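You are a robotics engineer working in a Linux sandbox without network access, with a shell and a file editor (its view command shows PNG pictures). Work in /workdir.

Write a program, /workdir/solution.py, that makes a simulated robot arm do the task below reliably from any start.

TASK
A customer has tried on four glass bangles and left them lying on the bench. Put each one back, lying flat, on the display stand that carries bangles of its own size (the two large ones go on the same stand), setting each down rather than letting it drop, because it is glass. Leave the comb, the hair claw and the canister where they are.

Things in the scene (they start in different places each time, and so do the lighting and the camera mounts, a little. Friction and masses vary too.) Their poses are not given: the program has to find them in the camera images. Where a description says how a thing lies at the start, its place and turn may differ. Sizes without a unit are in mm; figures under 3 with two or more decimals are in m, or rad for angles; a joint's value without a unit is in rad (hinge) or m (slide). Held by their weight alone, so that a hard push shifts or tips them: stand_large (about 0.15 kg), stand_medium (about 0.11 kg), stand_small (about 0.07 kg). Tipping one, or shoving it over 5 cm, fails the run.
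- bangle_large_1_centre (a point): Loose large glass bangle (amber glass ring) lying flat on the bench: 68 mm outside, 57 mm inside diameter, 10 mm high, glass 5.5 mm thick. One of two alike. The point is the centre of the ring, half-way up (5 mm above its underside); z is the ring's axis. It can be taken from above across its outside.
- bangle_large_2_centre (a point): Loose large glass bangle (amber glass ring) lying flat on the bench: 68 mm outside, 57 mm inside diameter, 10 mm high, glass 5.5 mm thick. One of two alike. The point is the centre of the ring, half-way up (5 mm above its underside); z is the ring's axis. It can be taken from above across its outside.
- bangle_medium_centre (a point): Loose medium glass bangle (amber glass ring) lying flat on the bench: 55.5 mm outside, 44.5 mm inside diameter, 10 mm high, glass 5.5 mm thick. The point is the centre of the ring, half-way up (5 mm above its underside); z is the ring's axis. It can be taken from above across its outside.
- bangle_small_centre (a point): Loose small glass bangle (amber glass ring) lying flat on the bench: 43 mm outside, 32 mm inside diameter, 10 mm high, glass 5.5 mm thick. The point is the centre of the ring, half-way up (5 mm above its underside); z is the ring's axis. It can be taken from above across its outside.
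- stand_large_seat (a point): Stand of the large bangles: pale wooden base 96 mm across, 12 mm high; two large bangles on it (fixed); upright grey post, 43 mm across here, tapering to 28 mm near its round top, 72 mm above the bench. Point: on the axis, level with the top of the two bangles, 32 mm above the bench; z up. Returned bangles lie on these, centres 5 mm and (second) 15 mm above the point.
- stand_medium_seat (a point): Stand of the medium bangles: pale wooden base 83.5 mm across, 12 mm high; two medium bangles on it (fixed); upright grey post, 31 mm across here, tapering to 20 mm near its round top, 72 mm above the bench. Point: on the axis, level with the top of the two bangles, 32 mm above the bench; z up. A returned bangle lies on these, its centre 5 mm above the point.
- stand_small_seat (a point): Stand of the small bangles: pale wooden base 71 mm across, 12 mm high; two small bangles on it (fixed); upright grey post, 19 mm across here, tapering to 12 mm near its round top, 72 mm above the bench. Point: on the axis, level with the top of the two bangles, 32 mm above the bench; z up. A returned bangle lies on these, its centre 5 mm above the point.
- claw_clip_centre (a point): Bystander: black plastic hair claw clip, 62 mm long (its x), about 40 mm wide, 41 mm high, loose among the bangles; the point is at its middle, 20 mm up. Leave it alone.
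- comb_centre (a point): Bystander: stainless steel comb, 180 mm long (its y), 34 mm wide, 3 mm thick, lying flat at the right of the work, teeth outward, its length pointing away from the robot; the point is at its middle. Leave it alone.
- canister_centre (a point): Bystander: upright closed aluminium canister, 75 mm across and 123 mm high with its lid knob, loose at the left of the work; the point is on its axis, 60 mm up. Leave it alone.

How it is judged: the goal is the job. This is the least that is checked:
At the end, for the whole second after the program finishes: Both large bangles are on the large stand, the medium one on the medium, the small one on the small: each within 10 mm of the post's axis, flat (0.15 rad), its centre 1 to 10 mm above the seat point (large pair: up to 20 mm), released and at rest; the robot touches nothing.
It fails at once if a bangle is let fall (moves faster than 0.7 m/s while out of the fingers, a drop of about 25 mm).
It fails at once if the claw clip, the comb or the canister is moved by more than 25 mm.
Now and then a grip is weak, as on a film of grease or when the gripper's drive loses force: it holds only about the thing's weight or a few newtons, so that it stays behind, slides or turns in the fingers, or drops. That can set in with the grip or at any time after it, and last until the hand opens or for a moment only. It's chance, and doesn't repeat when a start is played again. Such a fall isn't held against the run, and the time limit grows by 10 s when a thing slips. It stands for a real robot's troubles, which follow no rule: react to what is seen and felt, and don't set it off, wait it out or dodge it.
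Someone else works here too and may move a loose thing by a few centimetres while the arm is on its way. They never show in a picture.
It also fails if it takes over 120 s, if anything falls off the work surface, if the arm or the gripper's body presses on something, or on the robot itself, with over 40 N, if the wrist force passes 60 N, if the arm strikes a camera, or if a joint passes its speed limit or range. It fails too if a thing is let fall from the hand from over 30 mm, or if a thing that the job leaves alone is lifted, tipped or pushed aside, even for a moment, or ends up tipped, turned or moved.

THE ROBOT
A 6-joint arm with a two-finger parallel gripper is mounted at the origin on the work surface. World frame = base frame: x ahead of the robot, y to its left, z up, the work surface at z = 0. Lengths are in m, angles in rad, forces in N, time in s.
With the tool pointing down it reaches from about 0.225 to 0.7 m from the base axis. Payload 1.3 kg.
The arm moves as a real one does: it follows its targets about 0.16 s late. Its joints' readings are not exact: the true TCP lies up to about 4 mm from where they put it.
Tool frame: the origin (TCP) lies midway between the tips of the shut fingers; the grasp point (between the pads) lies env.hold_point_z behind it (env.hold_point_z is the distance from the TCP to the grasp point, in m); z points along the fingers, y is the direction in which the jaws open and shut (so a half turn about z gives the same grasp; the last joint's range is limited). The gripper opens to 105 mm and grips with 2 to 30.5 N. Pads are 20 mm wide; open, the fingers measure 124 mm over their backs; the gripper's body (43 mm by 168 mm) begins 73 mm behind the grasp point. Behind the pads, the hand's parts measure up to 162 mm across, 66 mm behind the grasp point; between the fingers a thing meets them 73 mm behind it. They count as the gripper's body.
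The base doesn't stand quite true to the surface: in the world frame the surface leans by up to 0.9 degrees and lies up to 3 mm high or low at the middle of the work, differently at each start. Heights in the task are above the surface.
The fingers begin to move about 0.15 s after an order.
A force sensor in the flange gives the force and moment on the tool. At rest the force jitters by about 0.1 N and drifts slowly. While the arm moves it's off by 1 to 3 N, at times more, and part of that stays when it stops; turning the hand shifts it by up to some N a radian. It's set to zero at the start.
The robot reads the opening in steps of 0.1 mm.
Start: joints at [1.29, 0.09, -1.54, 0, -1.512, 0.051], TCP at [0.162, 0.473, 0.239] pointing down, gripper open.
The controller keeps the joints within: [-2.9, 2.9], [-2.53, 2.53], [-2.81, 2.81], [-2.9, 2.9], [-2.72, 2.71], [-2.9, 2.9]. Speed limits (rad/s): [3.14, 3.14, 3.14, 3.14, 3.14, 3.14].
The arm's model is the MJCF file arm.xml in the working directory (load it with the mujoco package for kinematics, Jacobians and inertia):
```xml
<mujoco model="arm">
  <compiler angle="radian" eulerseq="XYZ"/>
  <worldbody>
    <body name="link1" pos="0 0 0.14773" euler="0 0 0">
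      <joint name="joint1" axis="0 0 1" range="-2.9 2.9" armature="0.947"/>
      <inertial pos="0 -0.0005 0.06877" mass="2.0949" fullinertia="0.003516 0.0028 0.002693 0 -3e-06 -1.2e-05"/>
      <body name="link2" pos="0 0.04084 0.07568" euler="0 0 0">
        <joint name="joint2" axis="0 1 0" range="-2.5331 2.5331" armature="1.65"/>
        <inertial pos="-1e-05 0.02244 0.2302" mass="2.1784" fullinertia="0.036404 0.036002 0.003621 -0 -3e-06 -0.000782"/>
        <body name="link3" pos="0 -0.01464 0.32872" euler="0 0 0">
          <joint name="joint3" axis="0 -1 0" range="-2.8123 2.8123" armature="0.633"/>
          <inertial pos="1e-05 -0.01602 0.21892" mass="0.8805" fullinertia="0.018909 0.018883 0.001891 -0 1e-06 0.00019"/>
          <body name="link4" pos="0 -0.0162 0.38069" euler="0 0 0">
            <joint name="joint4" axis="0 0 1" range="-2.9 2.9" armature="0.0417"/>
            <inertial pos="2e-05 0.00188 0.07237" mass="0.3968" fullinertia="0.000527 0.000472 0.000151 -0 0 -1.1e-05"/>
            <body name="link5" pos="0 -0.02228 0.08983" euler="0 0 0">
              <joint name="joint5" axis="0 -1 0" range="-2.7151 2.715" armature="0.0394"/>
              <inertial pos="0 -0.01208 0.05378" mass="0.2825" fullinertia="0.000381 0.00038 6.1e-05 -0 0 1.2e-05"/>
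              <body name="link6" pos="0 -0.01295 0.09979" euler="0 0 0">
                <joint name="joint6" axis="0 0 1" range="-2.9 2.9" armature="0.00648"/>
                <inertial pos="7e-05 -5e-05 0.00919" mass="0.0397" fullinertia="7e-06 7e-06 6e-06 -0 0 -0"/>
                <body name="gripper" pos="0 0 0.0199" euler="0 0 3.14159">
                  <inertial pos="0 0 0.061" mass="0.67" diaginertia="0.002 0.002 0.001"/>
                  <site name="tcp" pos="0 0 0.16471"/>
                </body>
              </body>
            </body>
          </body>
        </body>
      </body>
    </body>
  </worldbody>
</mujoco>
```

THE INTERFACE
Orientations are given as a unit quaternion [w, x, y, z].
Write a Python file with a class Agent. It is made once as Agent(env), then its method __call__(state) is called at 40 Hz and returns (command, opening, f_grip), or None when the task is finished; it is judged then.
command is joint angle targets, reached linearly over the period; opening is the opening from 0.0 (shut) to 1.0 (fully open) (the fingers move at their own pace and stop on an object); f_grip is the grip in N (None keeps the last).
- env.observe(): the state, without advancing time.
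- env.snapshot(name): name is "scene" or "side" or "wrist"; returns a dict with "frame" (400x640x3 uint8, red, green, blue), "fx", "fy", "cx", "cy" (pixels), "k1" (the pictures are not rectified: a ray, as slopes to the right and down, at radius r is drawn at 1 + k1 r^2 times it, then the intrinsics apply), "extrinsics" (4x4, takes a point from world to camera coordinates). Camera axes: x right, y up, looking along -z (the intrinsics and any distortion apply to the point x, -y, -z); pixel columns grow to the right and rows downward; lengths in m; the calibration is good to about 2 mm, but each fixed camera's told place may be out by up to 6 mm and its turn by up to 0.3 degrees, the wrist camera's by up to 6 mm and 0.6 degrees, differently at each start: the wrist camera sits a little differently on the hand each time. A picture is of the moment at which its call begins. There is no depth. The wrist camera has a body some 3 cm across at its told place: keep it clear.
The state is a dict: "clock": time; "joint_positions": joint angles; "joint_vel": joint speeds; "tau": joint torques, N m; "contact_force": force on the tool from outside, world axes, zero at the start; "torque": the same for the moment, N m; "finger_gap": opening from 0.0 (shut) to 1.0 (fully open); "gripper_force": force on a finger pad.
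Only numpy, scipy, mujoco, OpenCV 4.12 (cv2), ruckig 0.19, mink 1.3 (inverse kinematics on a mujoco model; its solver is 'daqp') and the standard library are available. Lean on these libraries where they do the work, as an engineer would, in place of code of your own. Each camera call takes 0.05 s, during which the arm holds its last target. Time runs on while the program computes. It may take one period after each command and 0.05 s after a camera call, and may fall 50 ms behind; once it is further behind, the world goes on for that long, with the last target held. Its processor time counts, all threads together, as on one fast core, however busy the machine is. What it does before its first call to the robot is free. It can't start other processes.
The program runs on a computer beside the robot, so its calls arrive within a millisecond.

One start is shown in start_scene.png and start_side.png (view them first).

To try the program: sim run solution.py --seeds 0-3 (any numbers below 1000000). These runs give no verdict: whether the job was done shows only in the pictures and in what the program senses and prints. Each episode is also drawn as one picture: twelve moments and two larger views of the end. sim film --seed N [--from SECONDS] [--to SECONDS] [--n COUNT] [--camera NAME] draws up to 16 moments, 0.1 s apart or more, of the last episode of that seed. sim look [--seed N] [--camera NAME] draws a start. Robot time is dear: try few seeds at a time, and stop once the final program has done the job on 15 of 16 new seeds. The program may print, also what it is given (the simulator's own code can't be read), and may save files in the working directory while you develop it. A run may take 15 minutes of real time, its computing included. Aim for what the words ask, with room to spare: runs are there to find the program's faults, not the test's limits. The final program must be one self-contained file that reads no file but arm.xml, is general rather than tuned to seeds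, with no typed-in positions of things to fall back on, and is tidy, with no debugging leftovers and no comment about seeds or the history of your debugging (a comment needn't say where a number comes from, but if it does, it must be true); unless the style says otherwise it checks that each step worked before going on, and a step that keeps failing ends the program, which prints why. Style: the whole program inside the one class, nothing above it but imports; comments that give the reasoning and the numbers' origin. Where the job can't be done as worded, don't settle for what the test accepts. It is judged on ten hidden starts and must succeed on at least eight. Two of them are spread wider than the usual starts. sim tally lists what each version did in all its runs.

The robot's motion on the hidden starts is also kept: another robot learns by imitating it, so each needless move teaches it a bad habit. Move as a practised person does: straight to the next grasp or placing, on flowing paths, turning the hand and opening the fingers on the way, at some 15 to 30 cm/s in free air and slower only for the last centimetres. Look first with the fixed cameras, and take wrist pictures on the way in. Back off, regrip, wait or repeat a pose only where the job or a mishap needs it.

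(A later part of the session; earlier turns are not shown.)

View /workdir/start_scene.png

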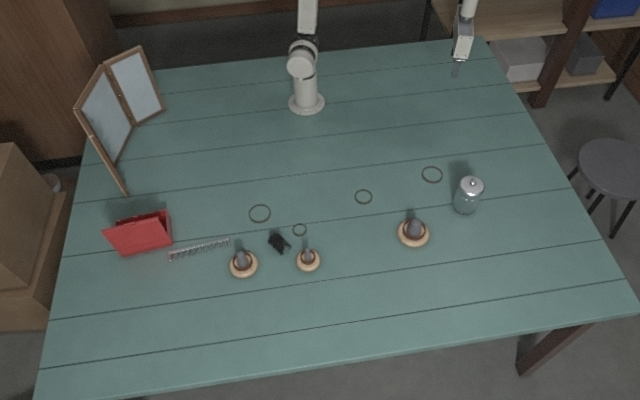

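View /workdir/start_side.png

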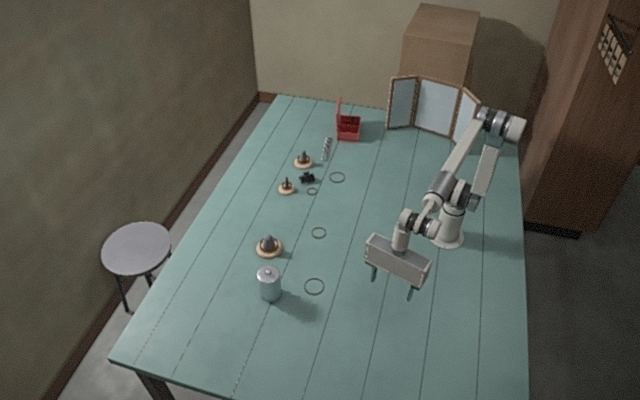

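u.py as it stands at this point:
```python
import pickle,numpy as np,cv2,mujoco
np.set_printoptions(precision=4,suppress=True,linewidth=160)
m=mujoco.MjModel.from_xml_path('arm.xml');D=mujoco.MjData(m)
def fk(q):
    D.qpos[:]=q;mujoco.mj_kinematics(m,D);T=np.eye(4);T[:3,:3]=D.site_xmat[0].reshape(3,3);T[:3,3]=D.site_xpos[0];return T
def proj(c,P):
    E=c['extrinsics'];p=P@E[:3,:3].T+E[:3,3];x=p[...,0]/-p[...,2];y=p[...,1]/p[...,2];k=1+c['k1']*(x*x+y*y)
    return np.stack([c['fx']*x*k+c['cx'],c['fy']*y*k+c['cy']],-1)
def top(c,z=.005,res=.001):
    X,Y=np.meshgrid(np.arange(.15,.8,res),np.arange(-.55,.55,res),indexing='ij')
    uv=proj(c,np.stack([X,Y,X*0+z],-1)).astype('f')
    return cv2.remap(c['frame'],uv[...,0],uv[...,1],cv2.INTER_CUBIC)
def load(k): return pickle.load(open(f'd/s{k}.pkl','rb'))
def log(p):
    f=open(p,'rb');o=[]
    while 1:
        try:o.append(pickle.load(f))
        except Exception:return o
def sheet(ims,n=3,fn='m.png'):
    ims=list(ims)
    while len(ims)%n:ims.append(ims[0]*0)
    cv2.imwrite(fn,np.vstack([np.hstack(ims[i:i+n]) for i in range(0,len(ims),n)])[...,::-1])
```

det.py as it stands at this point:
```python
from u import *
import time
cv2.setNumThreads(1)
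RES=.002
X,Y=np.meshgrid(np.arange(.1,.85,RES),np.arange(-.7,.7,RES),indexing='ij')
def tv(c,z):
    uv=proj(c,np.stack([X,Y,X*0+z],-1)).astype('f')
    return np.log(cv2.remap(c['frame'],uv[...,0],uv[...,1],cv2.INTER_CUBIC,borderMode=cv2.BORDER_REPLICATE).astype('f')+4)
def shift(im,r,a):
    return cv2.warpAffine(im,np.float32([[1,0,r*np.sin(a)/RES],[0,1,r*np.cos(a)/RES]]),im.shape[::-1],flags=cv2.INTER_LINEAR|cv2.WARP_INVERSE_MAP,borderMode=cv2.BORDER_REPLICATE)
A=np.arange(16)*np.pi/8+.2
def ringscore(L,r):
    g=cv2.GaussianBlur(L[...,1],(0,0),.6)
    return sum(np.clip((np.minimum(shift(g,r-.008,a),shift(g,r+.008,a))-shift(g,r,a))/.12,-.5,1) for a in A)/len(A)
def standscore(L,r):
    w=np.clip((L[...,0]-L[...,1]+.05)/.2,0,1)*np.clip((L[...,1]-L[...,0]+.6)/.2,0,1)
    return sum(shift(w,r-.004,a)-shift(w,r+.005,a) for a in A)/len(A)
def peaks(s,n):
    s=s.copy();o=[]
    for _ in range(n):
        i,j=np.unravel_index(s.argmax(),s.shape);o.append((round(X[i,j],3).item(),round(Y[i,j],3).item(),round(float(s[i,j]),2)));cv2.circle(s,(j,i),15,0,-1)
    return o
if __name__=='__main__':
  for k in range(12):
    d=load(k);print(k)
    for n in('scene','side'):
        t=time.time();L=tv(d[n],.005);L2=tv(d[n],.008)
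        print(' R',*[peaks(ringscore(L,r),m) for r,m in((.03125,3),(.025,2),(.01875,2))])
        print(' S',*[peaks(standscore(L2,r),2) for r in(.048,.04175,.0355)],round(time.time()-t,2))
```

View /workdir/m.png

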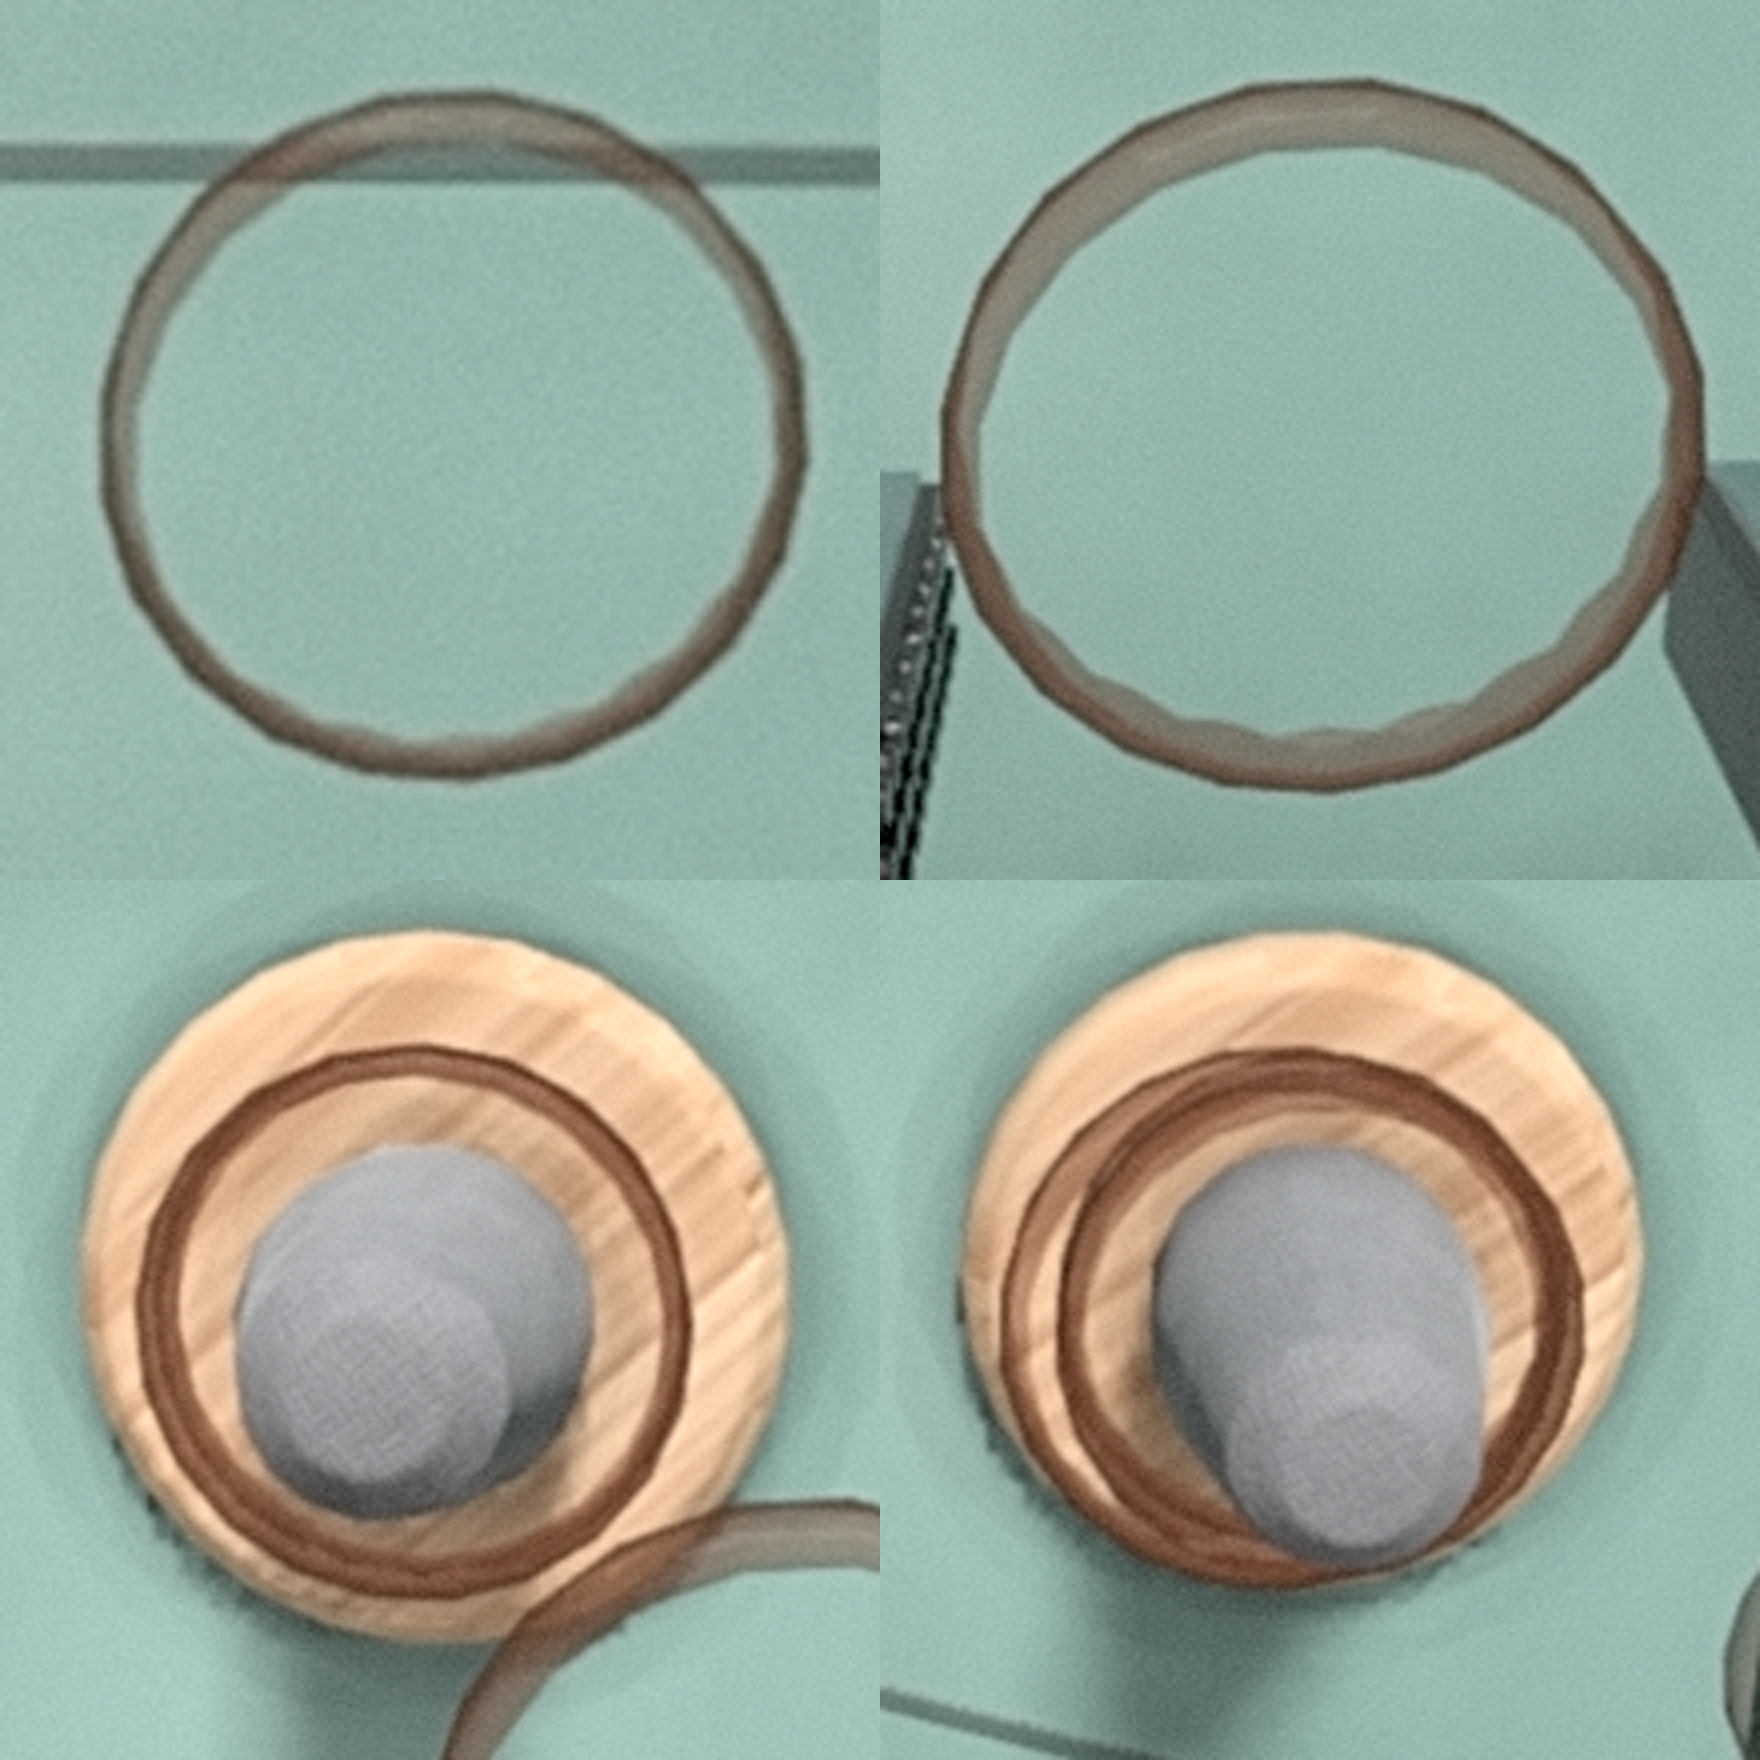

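```bash
cd /workdir; cat > cal.py <<'E'
from u import *
from scipy.optimize import least_squares
from scipy.spatial.transform import Rotation as Ro
def segs(g):
    a,Y,sl,b,z0=g
    return np.array([[[a,-Y+.0005,0],[a,-Y+.004,0]],[[a,-Y-sl*.025,-.025],[a,-Y-sl*.001,-.001]],
      [[a,Y-.004,0],[a,Y-.0005,0]],[[a,Y+sl*.001,-.001],[a,Y+sl*.025,-.025]],
      [[-b+.001,.0525,z0],[b-.001,.0525,z0]],[[-b,.0525,z0-.012],[-b,.0525,z0-.001]]])
def cam(c,E0,p):
    M=np.eye(4);M[:3,:3]=Ro.from_rotvec(p[3:]).as_matrix();M[:3,3]=p[:3]
    return dict(c,extrinsics=M@E0)
def pts(c,g):
    S=segs(g);u=np.linspace(0,1,12)[None,:,None];P=S[:,:1]*(1-u)+S[:,1:]*u
    uv=proj(c,P);t=np.gradient(uv,axis=1);t/=np.linalg.norm(t,axis=-1,keepdims=True)
    return uv,np.stack([t[...,1],-t[...,0]],-1)
def samp(G,uv): 
    u=uv.reshape(uv.shape[0],-1,2).astype('f');return cv2.remap(G,u[...,0],u[...,1],cv2.INTER_LINEAR).reshape(uv.shape[:-1])
sig=np.r_[[.0035]*3,[.006]*3]
def meas(d,g):
    c=d['wrist'];E0=c['extrinsics']@fk(d['st']['joint_positions']);G=cv2.GaussianBlur(np.log(c['frame'][...,1].astype('f')+4),(0,0),.8)
    uv,n=pts(cam(c,E0,np.zeros(6)),g)
    o=np.stack(np.meshgrid(np.arange(-30,31),np.arange(-30,31)),-1).reshape(-1,2)
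    E=[]
    for sl in(slice(0,2),slice(2,6)):
        U=uv[sl].reshape(-1,2);N=n[sl].reshape(-1,2)
        s=np.clip(samp(G,o[:,None]+U+1.5*N)-samp(G,o[:,None]+U-1.5*N),-.1,.12).mean(1);E.append(uv[sl]+o[s.argmax()])
    E=np.concatenate(E);N=n
    for w in(5,2.5,2):
        p=least_squares(lambda p:np.r_[((pts(cam(c,E0,p),g)[0]-E)*N).sum(-1).ravel()/.5,p/sig],np.zeros(6),loss='soft_l1',x_scale=sig).x
        uv,N=pts(cam(c,E0,p),g);k=np.arange(-w,w+.01,.1)[:,None]
        Q=uv[:,:,None]+k*N[:,:,None];gr=samp(G,Q+N[:,:,None])-samp(G,Q-N[:,:,None])
        E=uv+k[gr.argmax(-1)]*N
    return c,E0,E,N,p,gr.max(-1).mean(1)
if __name__=='__main__':
  g=np.array([.0095,.061,.05,.009,-.0005])
  for it in range(3):
    M=[meas(load(k),g) for k in range(12)]
    def f(x): return np.concatenate([np.r_[((pts(cam(c,E0,x[5+6*i:11+6*i]),x[:5])[0]-E)*N).sum(-1).ravel()/.5,x[5+6*i:11+6*i]/sig] for i,(c,E0,E,N,p,_) in enumerate(M)])
    r=least_squares(f,np.r_[g,np.concatenate([m[4] for m in M])],loss='soft_l1',x_scale='jac');g=r.x[:5];print(g*1000,np.abs(r.fun).mean()*.5)
  print(r.x[5:].reshape(-1,6)*1000);print(r.x[5:].reshape(-1,6).mean(0)*1000);print(np.array([m[5] for m in M]))
  O=[]
  for c,E0,E,N,p,_ in M[:6]:
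    im=cv2.resize(c['frame'][240:400,80:620],None,fx=2,fy=2)
    for u in pts(cam(c,E0,p),g)[0].reshape(-1,2):cv2.circle(im,tuple(((u-[80,240]+.25)*2).round().astype(int).tolist()),1,(255,0,0),-1)
    O.append(im)
  sheet(O,2)
E
python cal.py
```

View /workdir/m.png

```text
[10.5007 60.5381 28.1085  8.361  -1.298 ] 0.13449576709668573
[10.5281 60.4701 27.9108  8.3335 -1.2693] 0.13016933992050028
[10.5465 60.4592 28.1735  8.3259 -1.2553] 0.13234468986373024
[[ 2.2505 -2.248   1.5473 -0.7923  4.64    5.1264]
 [-3.8633 -1.2612  1.2688 -1.2209  2.9159  3.3455]
 [ 0.7936 -2.7288 -0.9648 -1.4185 -1.3455 -6.6089]
 [ 0.1544  0.9795  3.4921 -1.3979  1.8919  3.1182]
 [ 0.1858  3.8551 -3.4766 -1.8831  1.963   4.4343]
 [ 1.2012  5.5269 -0.4032  2.3437 -0.8921 -2.6216]
 [ 1.4695 -0.1332  4.818  -0.3137 -0.6319  2.3896]
 [-1.9867  0.8934  2.2112 -2.0117 -0.8995  4.1341]
 [-2.0347 -0.5487  1.7263 -0.0386 -1.0132 -7.9298]
 [ 1.9175  0.5006  2.4137  1.9743 -2.4152 -0.1961]
 [-3.4254 -1.6096 -2.803   1.407   3.7577  2.9319]
 [ 0.3535 -2.9917 -2.3986  1.4102 -8.8442 -2.4488]]
[-0.2487  0.0195  0.6193 -0.1618 -0.0728  0.4729]
[[0.243  0.2296 0.2518 0.2602 0.736  0.7748]
 [0.2292 0.266  0.2756 0.3191 0.5073 0.5708]
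 [0.2234 0.2453 0.249  0.3052 0.6329 0.6132]
 [0.2134 0.2435 0.3596 0.3465 0.8671 0.8243]
 [0.1947 0.197  0.2844 0.2985 0.626  0.6584]
 [0.235  0.2378 0.2897 0.2896 0.8027 0.7842]
 [0.1752 0.174  0.2296 0.2336 0.7092 0.7282]
 [0.2219 0.2157 0.2551 0.2614 0.7911 0.7706]
 [0.2007 0.2142 0.2678 0.2467 0.641  0.6156]
 [0.2128 0.2198 0.2865 0.3212 0.5248 0.5803]
 [0.2171 0.2102 0.298  0.2759 0.6133 0.6232]
 [0.2418 0.2423 0.3342 0.3281 0.7793 0.8111]]
```

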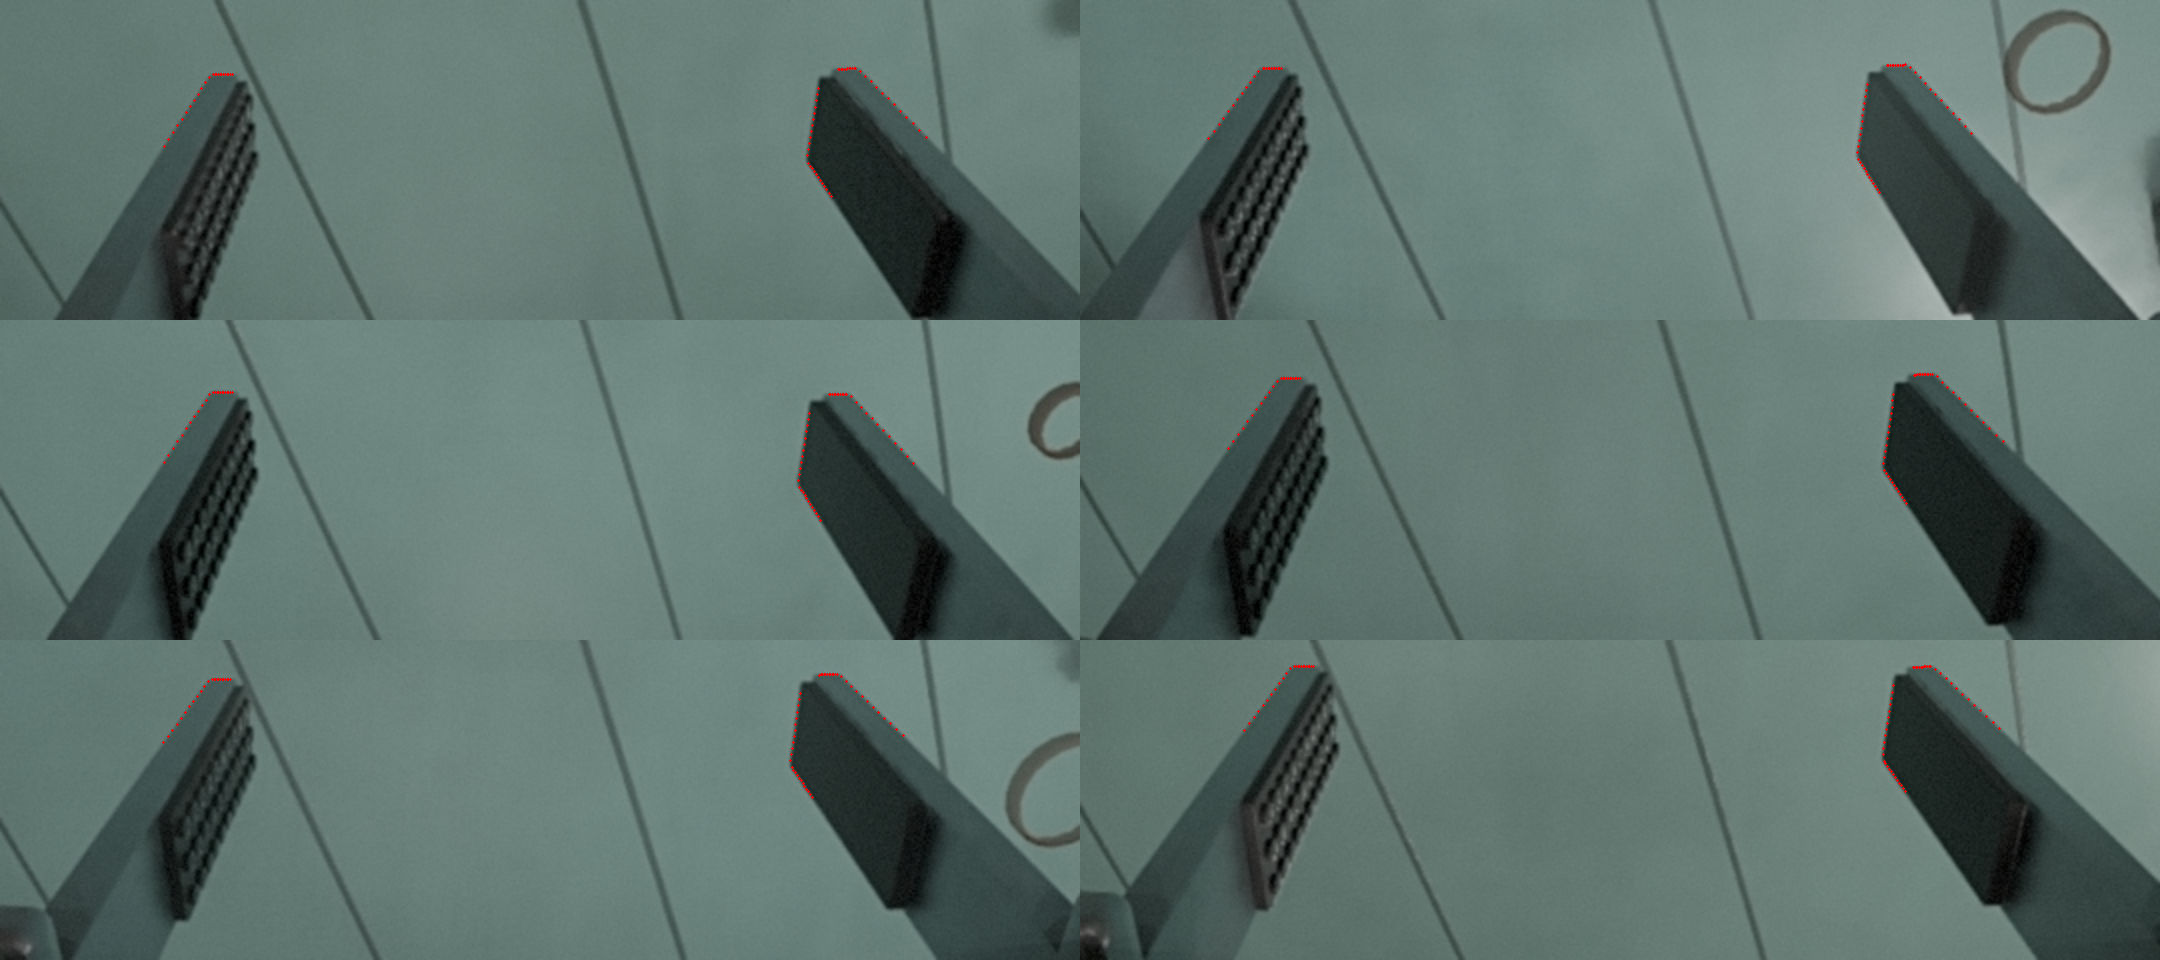

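```bash
cd /workdir; cat > fit.py <<'E'
from cal import *
from det import tv
g=np.array([10.55,60.46,28.2,8.33,-1.26])/1000
L=log('d/c1.pkl');I=[l for l in L if l[0]=='im']
c,E0,E,N,p,_=meas({'wrist':I[0][3],'st':I[0][2]},g);print(p*1000)
M=cam(c,np.eye(4),p)['extrinsics']
C=[dict(l[3],extrinsics=M@l[3]['extrinsics']) for l in I]
th=np.arange(72)*2*np.pi/72;n=np.stack([np.cos(th),np.sin(th),0*th],1)
def outline(c,x,sh,dr=0.):
    R,a,b=sh;eye=np.linalg.inv(c['extrinsics'])[:3,3];v=x+R*n-eye;t=(v*n).sum(1)/-v[:,2]
    s=np.sqrt(a*a+b*b*t*t)
    return proj(c,x+n*(R-a+a*a/s+dr)[:,None]+np.outer(b*b*t/s,[0,0,1]))
def edges(c,x,sh,w,k):
    f=np.log(c['frame'].astype('f')+4);F=cv2.GaussianBlur(f[...,0]-k*f[...,1],(0,0),.8)
    uv=outline(c,x,sh);t=np.roll(uv,1,0)-np.roll(uv,-1,0);N=np.stack([t[:,1],-t[:,0]],1);N/=np.linalg.norm(N,axis=1)[:,None];N*=np.sign(((uv-uv.mean(0))*N).sum())
    kk=np.arange(-w,w+.01,.2)[:,None];Q=uv[:,None]+kk*N[:,None];gr=samp(F,Q-N[:,None])-samp(F,Q+N[:,None])
    ok=(gr.max(1)>.08)&(uv>2).all(1)&(uv<[637,397]).all(1)
    return uv+kk[gr.argmax(1)]*N,N*ok[:,None],gr.max(1)
def fit(c,x,sh,k,ws=(25,8,3,2)):
    for w in ws:
        E,N,gr=edges(c,x,sh,w,k)
        r=least_squares(lambda x:((outline(c,x,sh)-E)*N).sum(1),x,loss='cauchy',f_scale=max(.5,w/6),x_scale=.001);x=r.x
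    return x,E,N,((np.abs(r.fun)<1)&N.any(1)).mean(),np.median(gr)
for name,idx,x0,sh,k in(('ring',range(4,14),[.502,.032,.0085],[.0336,.002,.004],2),('ring2',[6,9,14,15,16],[.584,.120,.0085],[.0336,.002,.004],2),('stand',range(16,26),[.614,.238,.009],[.0478,.003,.005],1)):
  R=[fit(C[i],np.array(x0),sh,k) for i in idx]
  print(name)
  for i,r in zip(idx,R):print(i,I[i][1],(r[0]*1000).round(1),round(r[3],2),round(r[4],2),(fk(I[i][2]['joint_positions'])[:3,3]*1000).round(1))
  for fix in (0,1):
    def f(z): return np.concatenate([((outline(C[i],z[3:6] if fix else z[3+3*j:6+3*j],[z[0] if fix else sh[0],z[1],z[2]])-r[1])*r[2]).sum(1) for j,(i,r) in enumerate(zip(idx,R))])
    z=least_squares(f,np.r_[sh,R[0][0] if fix else np.concatenate([r[0] for r in R])],loss='soft_l1',f_scale=.5,x_scale=.001);print(z.x[:6]*1000,np.abs(z.fun).mean())
E
python fit.py
```

```text
[ 2.0598 -2.0337  1.4779 -2.2148  3.6265  5.4716]
ring
4 mv [509.9  33.   14.4] 1.0 0.57 [427.8 123.6 129.4]
5 mv [511.3  31.6  13.4] 1.0 0.59 [464.8  75.  114.3]
6 h100 [512.4  31.   13.5] 0.99 0.62 [499.   34.1 100. ]
7 yaw [510.2  32.6  13.3] 0.94 0.58 [499.1  34.   40.1]
8 yaw [510.9  28.1  13.8] 0.92 0.59 [499.  34.  40.]
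9 yaw [512.5  30.7  13. ] 0.97 0.64 [499.  34.  40.]
10 h12 [512.6  30.6  12.8] 0.89 0.65 [499.  34.  12.]
11 touch [512.6  30.6  12.7] 0.86 0.66 [499.1  34.    5.5]
12 pre [512.6  30.6  12.7] 0.88 0.66 [498.4  33.9   5.6]
13 held [513.2  34.1  13.6] 0.83 0.62 [498.3  33.9   7.2]
[ 36.0577  -0.       3.2215 510.0554  31.0646  10.0232] 0.2611276663421714
[ 34.0796   0.2812   3.6983 510.7419  30.2968   8.3678] 0.9641681511480834
ring2
6 h100 [594.4 115.8  16.3] 0.72 0.52 [499.   34.1 100. ]
9 yaw [594.3 115.1  16. ] 0.6 0.56 [499.  34.  40.]
14 lift [594.4 115.8  16.4] 0.72 0.53 [498.6  33.9  99.5]
15 mv [593.9 117.3  14.2] 1.0 0.62 [520.3  71.1 101.5]
16 mv [593.3 118.3  13.7] 1.0 0.58 [549.5 124.1 101.6]
[ 33.6      0.3468   4.5956 594.3361 116.6051  12.2429] 0.1773193194007169
[ 33.6686   0.1333   5.5192 593.9739 117.5827   8.5566] 0.5434706585506588
stand
16 mv [623.6 231.8  13.4] 0.58 0.14 [549.5 124.1 101.6]
17 mv [607.6 241.9 -51.8] 0.97 0.16 [580.8 181.  101.6]
18 over [622.7 234.2  12.4] 0.82 0.14 [611.  236.8 100.1]
19 over [622.7 233.9  11.4] 0.69 0.14 [611.1 237.1  80.1]
20 in [622.6 233.7  11.8] 0.72 0.14 [611.1 237.1  50.2]
21 seat [622.8 234.8   8.2] 0.5 0.1 [612.2 237.6  40.5]
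22 open [623.2 234.8  11.1] 0.6 0.13 [610.4 236.9  36.4]
23 mv [602.7 227.7  -9.9] 0.62 0.15 [607.9 235.8  47.9]
24 mv [602.  227.8 -21.6] 0.64 0.15 [610.6 236.9  78.1]
25 after [602.7 227.7 -27.2] 0.6 0.16 [610.8 237.   99.7]
[ 47.8      0.0002   1.1946 623.693  231.8972  13.6865] 0.46601653367737383
[ 46.8339   4.7577  21.9469 620.6273 234.3899  -2.4701] 6.597102658981376
```

```bash
cd /workdir; sed -i '/^for name,idx/,$d' fit.py; cat > fit2.py <<'E'
from fit import *
idx=range(4,13);sh=[.034,.0005,.004]
R=[fit(C[i],np.array([.511,.031,.011]),sh,2,(8,3,2)) for i in idx]
for i,r in zip(idx,R):print(i,I[i][1],(r[0]*1000).round(1),round(r[3],2))
def f(z): return np.concatenate([((outline(cam(C[i],C[i]['extrinsics'],np.r_[z[6:8],0,0,0,0]),z[3:6],z[:3])-r[1])*r[2]).sum(1) for i,r in zip(idx,R)])
z=least_squares(f,np.r_[sh,R[0][0],0,0],loss='soft_l1',f_scale=.5,x_scale=.001);print(z.x*1000,np.abs(z.fun).mean())
idx=range(16,26)
for k in(1,.7,.4):
  sh=[.048,.001,.003]
  R=[fit(C[i],np.array([.623,.233,.012]),sh,k,(8,4,3)) for i in idx]
  for i,r in zip(idx,R):print(i,I[i][1],(r[0]*1000).round(1),round(r[3],2),round(r[4],2))
  def f(z): return np.concatenate([((outline(C[i],z[3:6],z[:3])-r[1])*r[2]).sum(1) for i,r in zip(idx,R)])
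  z=least_squares(f,np.r_[sh,R[0][0]],loss='cauchy',f_scale=.5,x_scale=.001);print(z.x*1000,np.median(np.abs(z.fun)))
E
python fit2.py
```

```text
[ 2.0598 -2.0337  1.4779 -2.2148  3.6265  5.4716]
4 mv [510.1  30.1   7.9] 1.0
5 mv [510.8  30.5   8.5] 1.0
6 h100 [511.2  30.7   8.5] 1.0
7 yaw [510.8  30.6   8.8] 1.0
8 yaw [510.8  29.8   9.4] 1.0
9 yaw [511.1  30.3   8.9] 1.0
10 h12 [511.   30.2   8.9] 1.0
11 touch [511.   30.1   8.9] 1.0
12 pre [511.   30.2   9. ] 0.97
[ 34.2117   0.4495   3.8422 510.7623  30.2731   7.9985   0.1049  -0.1689] 0.42267381094403095
16 mv [623.5 232.2  12.2] 0.6 0.14
17 mv [623.2 233.2  12.5] 0.86 0.14
18 over [622.4 234.   11.7] 0.79 0.14
19 over [622.4 233.7  10.7] 0.68 0.14
20 in [622.3 233.6  11.1] 0.69 0.13
21 seat [622.9 234.7  10.9] 0.6 0.13
22 open [623.  234.7  10.6] 0.6 0.13
23 mv [623.  234.6  10.5] 0.64 0.13
24 mv [623.1 235.   11.1] 0.69 0.14
25 after [623.1 235.1  11.1] 0.85 0.14
[ 48.663    0.       1.377  622.0118 234.0514   8.0648] 0.6189381483784284
16 mv [623.9 232.6  12.4] 0.64 0.18
17 mv [623.  233.4  11.1] 0.88 0.19
18 over [622.  233.7  10.4] 0.94 0.18
19 over [622.  233.6  10.3] 0.83 0.18
20 in [622.  233.4  10.3] 0.72 0.18
21 seat [622.6 234.5   9.9] 0.61 0.16
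22 open [622.7 234.5  10.1] 0.65 0.16
23 mv [622.7 234.6   9.9] 0.67 0.17
24 mv [622.7 234.8   9.9] 0.74 0.18
25 after [622.7 235.   10.1] 0.96 0.19
[ 48.3672  15.0356  14.0741 622.1277 234.1548   8.1099] 0.5165656231198065
16 mv [623.8 232.8  11.9] 0.6 0.22
17 mv [622.9 233.4  10.6] 0.89 0.23
18 over [621.9 233.7  10.1] 0.89 0.23
19 over [621.9 233.6  10.3] 0.76 0.23
20 in [621.9 233.4  10.1] 0.74 0.22
21 seat [622.5 234.4   9.4] 0.58 0.2
22 open [622.6 234.4  10. ] 0.67 0.2
23 mv [622.6 234.4   9.6] 0.68 0.21
24 mv [622.6 234.7   9.7] 0.72 0.21
25 after [622.6 234.7   9.2] 0.86 0.22
[ 48.045    0.0001   2.6253 622.2269 234.1484   8.2238] 0.5641973811736792
```

```bash
cd /workdir; python -c "
from u import *
S=[l for l in log('d/c1.pkl') if l[0]=='st']
P=np.array([fk(l[1]['joint_positions'])[:3,3] for l in S]);t=np.array([l[1]['clock'] for l in S]);c=np.array([l[2][:3] for l in S])
for i in range(36,72):print('%.3f %.0f %.0f'%(t[i],1000*np.linalg.norm(c[i]-c[i-1])/.025,1000*np.linalg.norm(P[i]-P[i-1])/(t[i]-t[i-1])),end=' | ')
"; cat > det2.py <<'E'
from det import *
import itertools
def ss(L,r):
    f=L[...,0]-L[...,1]*.8
    return sum(np.clip((shift(f,r-.004,a)-shift(f,r+.004,a))/.35,-.5,1) for a in A)/len(A)
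def clut(L):
    b=cv2.resize(cv2.medianBlur(cv2.resize(np.exp(L).clip(0,255).astype('u1'),None,fx=.25,fy=.25,interpolation=cv2.INTER_AREA),31),L.shape[1::-1])
    d=cv2.GaussianBlur(L,(0,0),1)-np.log(b.astype('f')+1e-3);red=L[...,0]-L[...,1]
    m=(d[...,1]<-.55)|(d[...,0]-d[...,1]>.08)|(red>np.median(red)+.3)
    return cv2.morphologyEx(m.astype('u1'),cv2.MORPH_OPEN,np.ones((4,4),'u1'))
O=[]
for k in range(12):
    d=load(k);L2=tv(d['scene'],.008)
    print(k,*[peaks(ss(L2,r),4) for r in(.048,.04175,.0355)],sep='\n  ')
    im=np.exp(tv(d['scene'],0)).clip(0,255).astype('u1')
    for z,col in((0,(0,0,255)),(.105,(255,255,0))):
        m=clut(tv(d['scene'],z))&cv2.dilate(clut(tv(d['side'],z)),np.ones((13,13),'u1'))
        cv2.drawContours(im,cv2.findContours(m,cv2.RETR_LIST,cv2.CHAIN_APPROX_NONE)[0],-1,col,1)
    O.append(im)
sheet(O)
E
python det2.py
```

View /workdir/m.png

```text
0.950 294 229 | 0.975 303 238 | 1.000 311 248 | 1.025 318 257 | 1.050 325 267 | 1.075 332 275 | 1.150 338 288 | 1.175 344 252 | 1.200 350 217 | 1.225 355 211 | 1.250 360 225 | 1.275 364 247 | 1.300 368 272 | 1.325 371 294 | 1.350 374 311 | 1.375 376 327 | 1.400 378 338 | 1.425 380 348 | 1.450 381 355 | 1.475 381 360 | 1.500 381 366 | 1.525 381 369 | 1.550 380 373 | 1.575 378 374 | 1.600 376 376 | 1.625 374 377 | 1.700 371 367 | 1.725 368 307 | 1.750 364 264 | 1.775 360 255 | 1.800 355 264 | 1.825 350 282 | 1.850 344 301 | 1.875 338 318 | 1.900 332 331 | 1.925 325 340 | 0
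  [(0.612, 0.236, 0.44), (0.46, -0.546, 0.36), (0.474, -0.646, 0.35), (0.508, -0.62, 0.33)]
  [(0.684, -0.172, 0.53), (0.452, -0.54, 0.34), (0.436, 0.496, 0.33), (0.472, -0.658, 0.33)]
  [(0.696, 0.0, 0.48), (0.442, -0.548, 0.38), (0.516, -0.528, 0.36), (0.522, -0.624, 0.35)]
1
  [(0.69, 0.018, 0.53), (0.47, -0.548, 0.5), (0.47, -0.612, 0.41), (0.442, -0.56, 0.35)]
  [(0.466, -0.544, 0.55), (0.594, -0.17, 0.52), (0.464, -0.63, 0.41), (0.452, -0.602, 0.37)]
  [(0.454, -0.55, 0.62), (0.46, -0.626, 0.56), (0.522, 0.228, 0.48), (0.456, -0.596, 0.43)]
2
  [(0.64, 0.204, 0.43), (0.486, -0.484, 0.43), (0.502, -0.582, 0.4), (0.52, -0.48, 0.36)]
  [(0.538, -0.238, 0.5), (0.48, -0.488, 0.48), (0.486, -0.562, 0.39), (0.498, -0.59, 0.39)]
  [(0.468, -0.486, 0.54), (0.644, 0.086, 0.49), (0.54, -0.472, 0.38), (0.5, -0.594, 0.37)]
3
  [(0.714, -0.058, 0.55), (0.552, -0.576, 0.48), (0.586, -0.568, 0.38), (0.6, -0.646, 0.38)]
  [(0.652, -0.21, 0.55), (0.536, -0.574, 0.48), (0.554, -0.656, 0.41), (0.592, -0.56, 0.39)]
  [(0.534, -0.578, 0.56), (0.636, 0.234, 0.51), (0.604, -0.558, 0.41), (0.55, -0.654, 0.39)]
4
  [(0.602, 0.252, 0.46), (0.5, -0.58, 0.37), (0.518, -0.648, 0.37), (0.452, -0.594, 0.34)]
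  [(0.538, -0.322, 0.46), (0.508, -0.568, 0.38), (0.526, -0.648, 0.36), (0.438, -0.588, 0.33)]
  [(0.68, 0.006, 0.52), (0.506, -0.564, 0.4), (0.532, -0.652, 0.39), (0.436, -0.584, 0.37)]
5
  [(0.566, 0.148, 0.5), (0.538, -0.62, 0.43), (0.538, -0.654, 0.38), (0.584, -0.6, 0.33)]
  [(0.646, -0.002, 0.49), (0.534, -0.602, 0.45), (0.534, -0.65, 0.37), (0.536, -0.69, 0.35)]
  [(0.646, -0.27, 0.49), (0.524, -0.61, 0.48), (0.594, -0.588, 0.43), (0.524, -0.686, 0.38)]
6
  [(0.572, -0.506, 0.49), (0.682, 0.054, 0.48), (0.576, -0.58, 0.42), (0.608, -0.49, 0.4)]
  [(0.602, -0.102, 0.51), (0.57, -0.574, 0.51), (0.568, -0.486, 0.48), (0.62, -0.48, 0.39)]
  [(0.554, -0.574, 0.52), (0.554, -0.494, 0.51), (0.674, 0.23, 0.48), (0.628, -0.48, 0.45)]
7
  [(0.694, -0.008, 0.52), (0.588, -0.546, 0.45), (0.572, -0.624, 0.39), (0.618, -0.596, 0.34)]
  [(0.666, 0.156, 0.46), (0.574, -0.56, 0.45), (0.566, -0.632, 0.4), (0.624, -0.634, 0.34)]
  [(0.666, -0.236, 0.55), (0.616, -0.652, 0.42), (0.57, -0.554, 0.41), (0.568, -0.584, 0.38)]
8
  [(0.596, -0.072, 0.5), (0.498, -0.562, 0.44), (0.462, -0.64, 0.35), (0.534, -0.572, 0.32)]
  [(0.53, -0.36, 0.49), (0.45, -0.646, 0.45), (0.474, -0.578, 0.42), (0.492, -0.552, 0.4)]
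  [(0.558, 0.104, 0.48), (0.468, -0.584, 0.4), (0.492, -0.55, 0.37), (0.544, -0.564, 0.34)]
9
  [(0.66, -0.114, 0.53), (0.496, -0.564, 0.42), (0.532, -0.592, 0.4), (0.538, -0.622, 0.37)]
  [(0.488, -0.632, 0.47), (0.568, 0.31, 0.44), (0.476, -0.566, 0.43), (0.488, -0.598, 0.35)]
  [(0.478, -0.554, 0.59), (0.632, 0.006, 0.5), (0.478, -0.636, 0.47), (0.456, 0.492, 0.39)]
10
  [(0.558, 0.226, 0.45), (0.606, -0.518, 0.36), (0.578, -0.596, 0.31), (0.592, -0.032, 0.28)]
  [(0.594, -0.038, 0.46), (0.6, -0.512, 0.4), (0.692, -0.154, 0.29), (0.564, 0.222, 0.29)]
  [(0.7, -0.154, 0.52), (0.586, -0.538, 0.36), (0.602, -0.506, 0.36), (0.626, -0.612, 0.33)]
11
  [(0.586, -0.568, 0.58), (0.552, -0.34, 0.53), (0.546, -0.636, 0.46), (0.566, -0.598, 0.37)]
  [(0.676, 0.07, 0.56), (0.584, -0.554, 0.52), (0.532, -0.644, 0.46), (0.56, -0.578, 0.42)]
  [(0.702, -0.086, 0.59), (0.558, -0.588, 0.51), (0.532, -0.656, 0.43), (0.586, -0.55, 0.4)]
```

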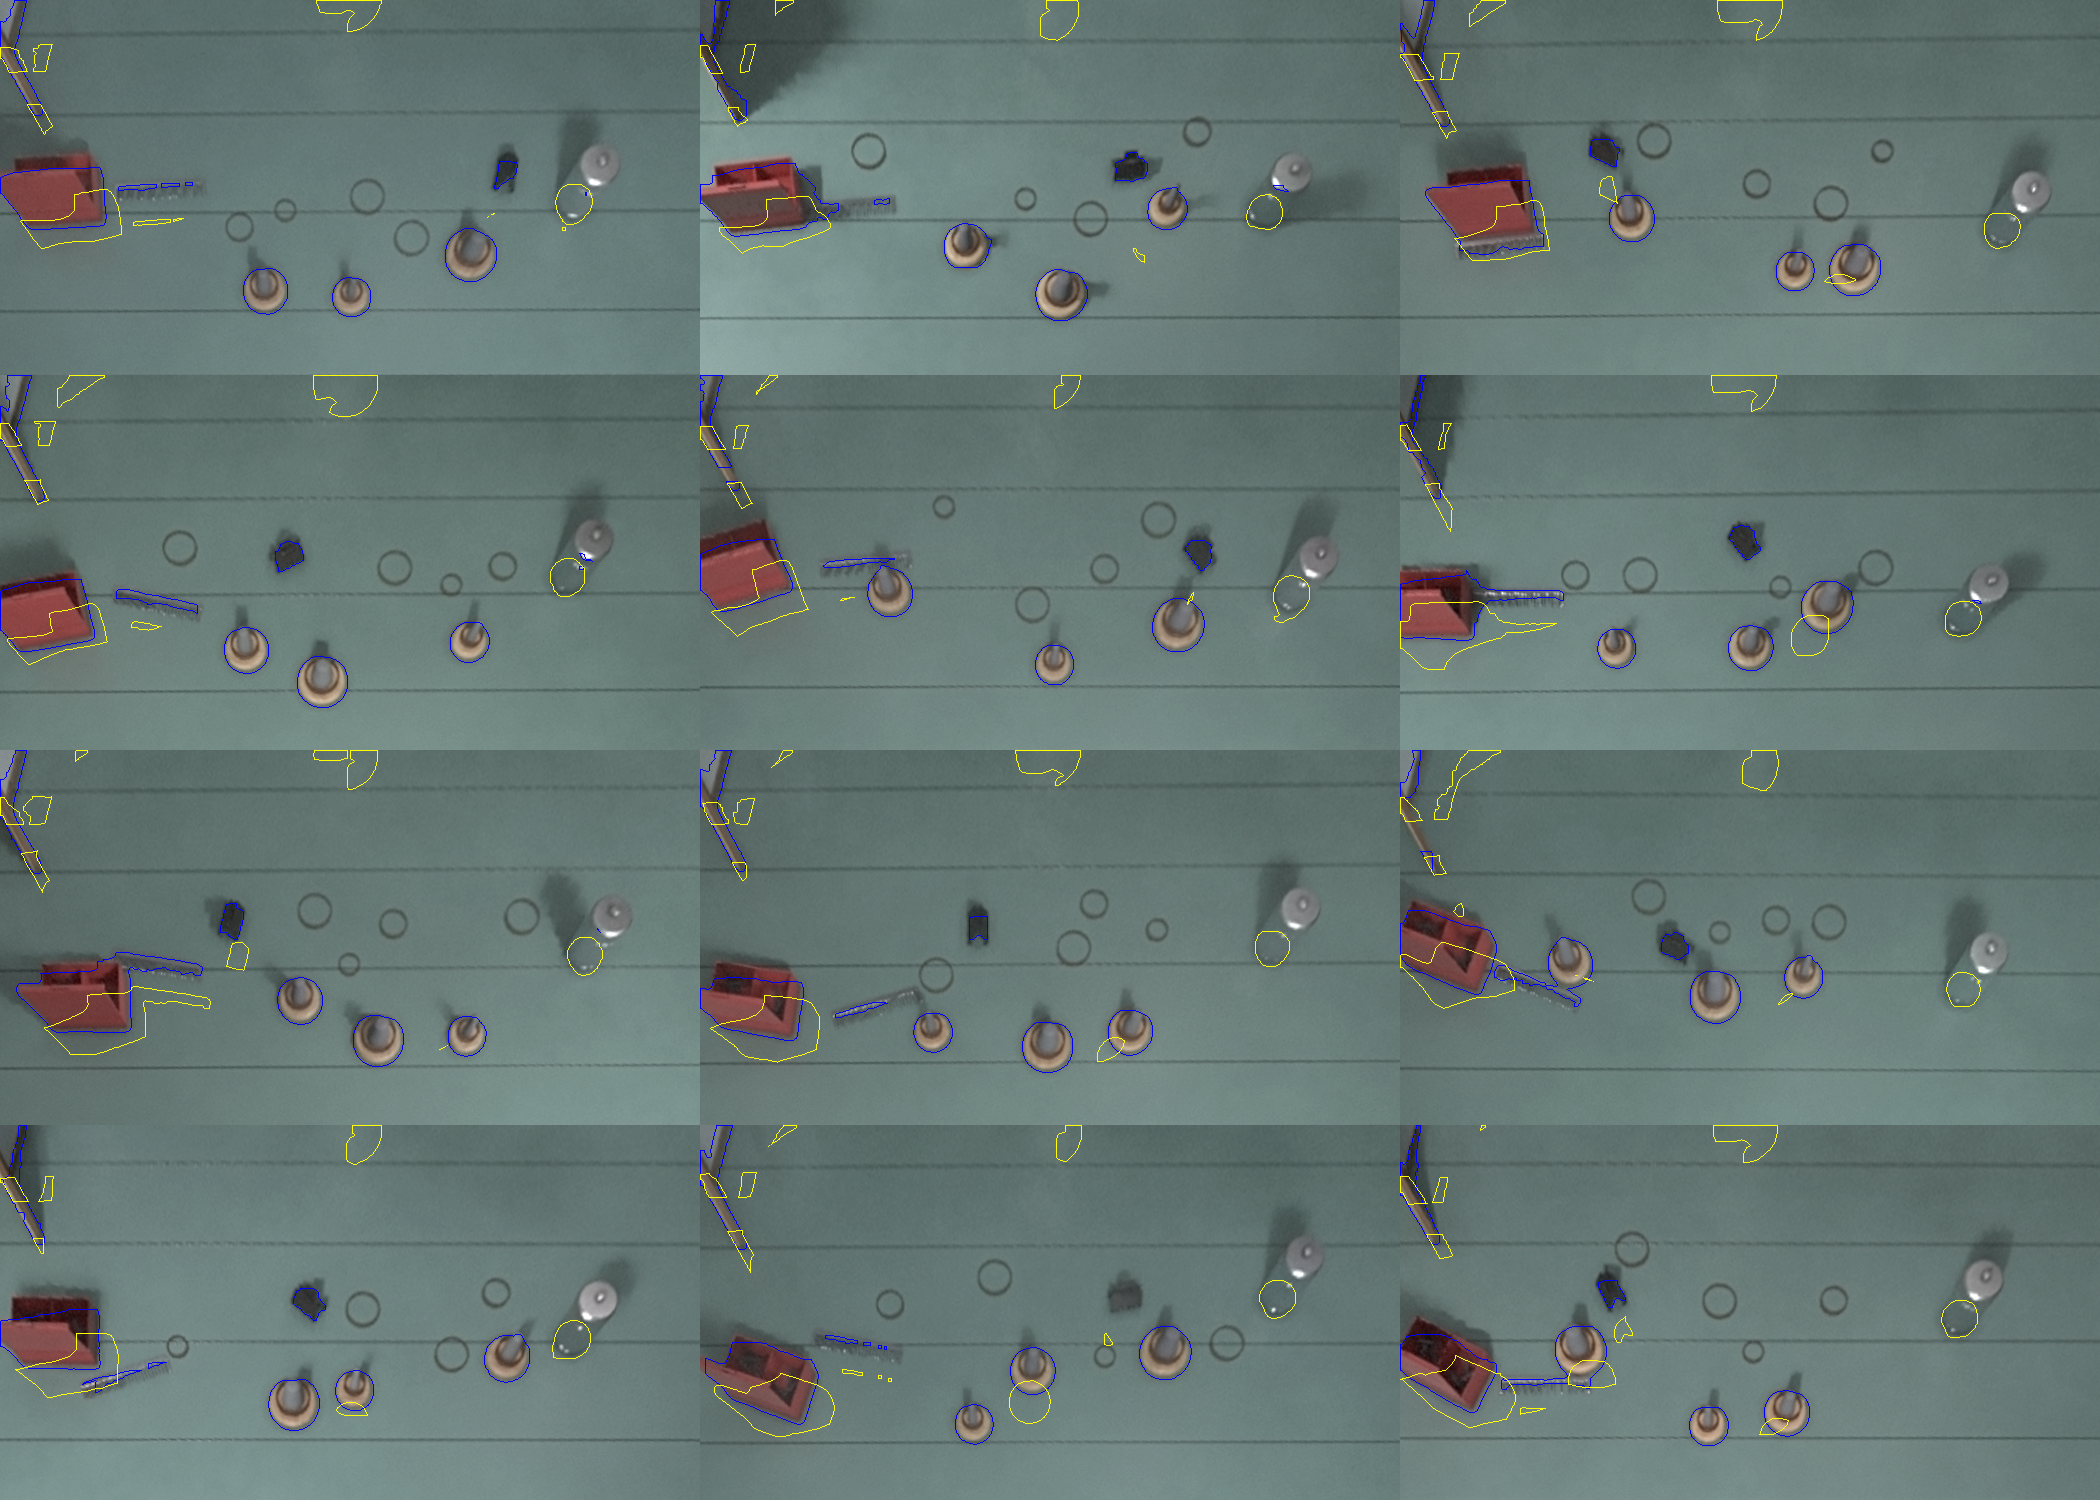

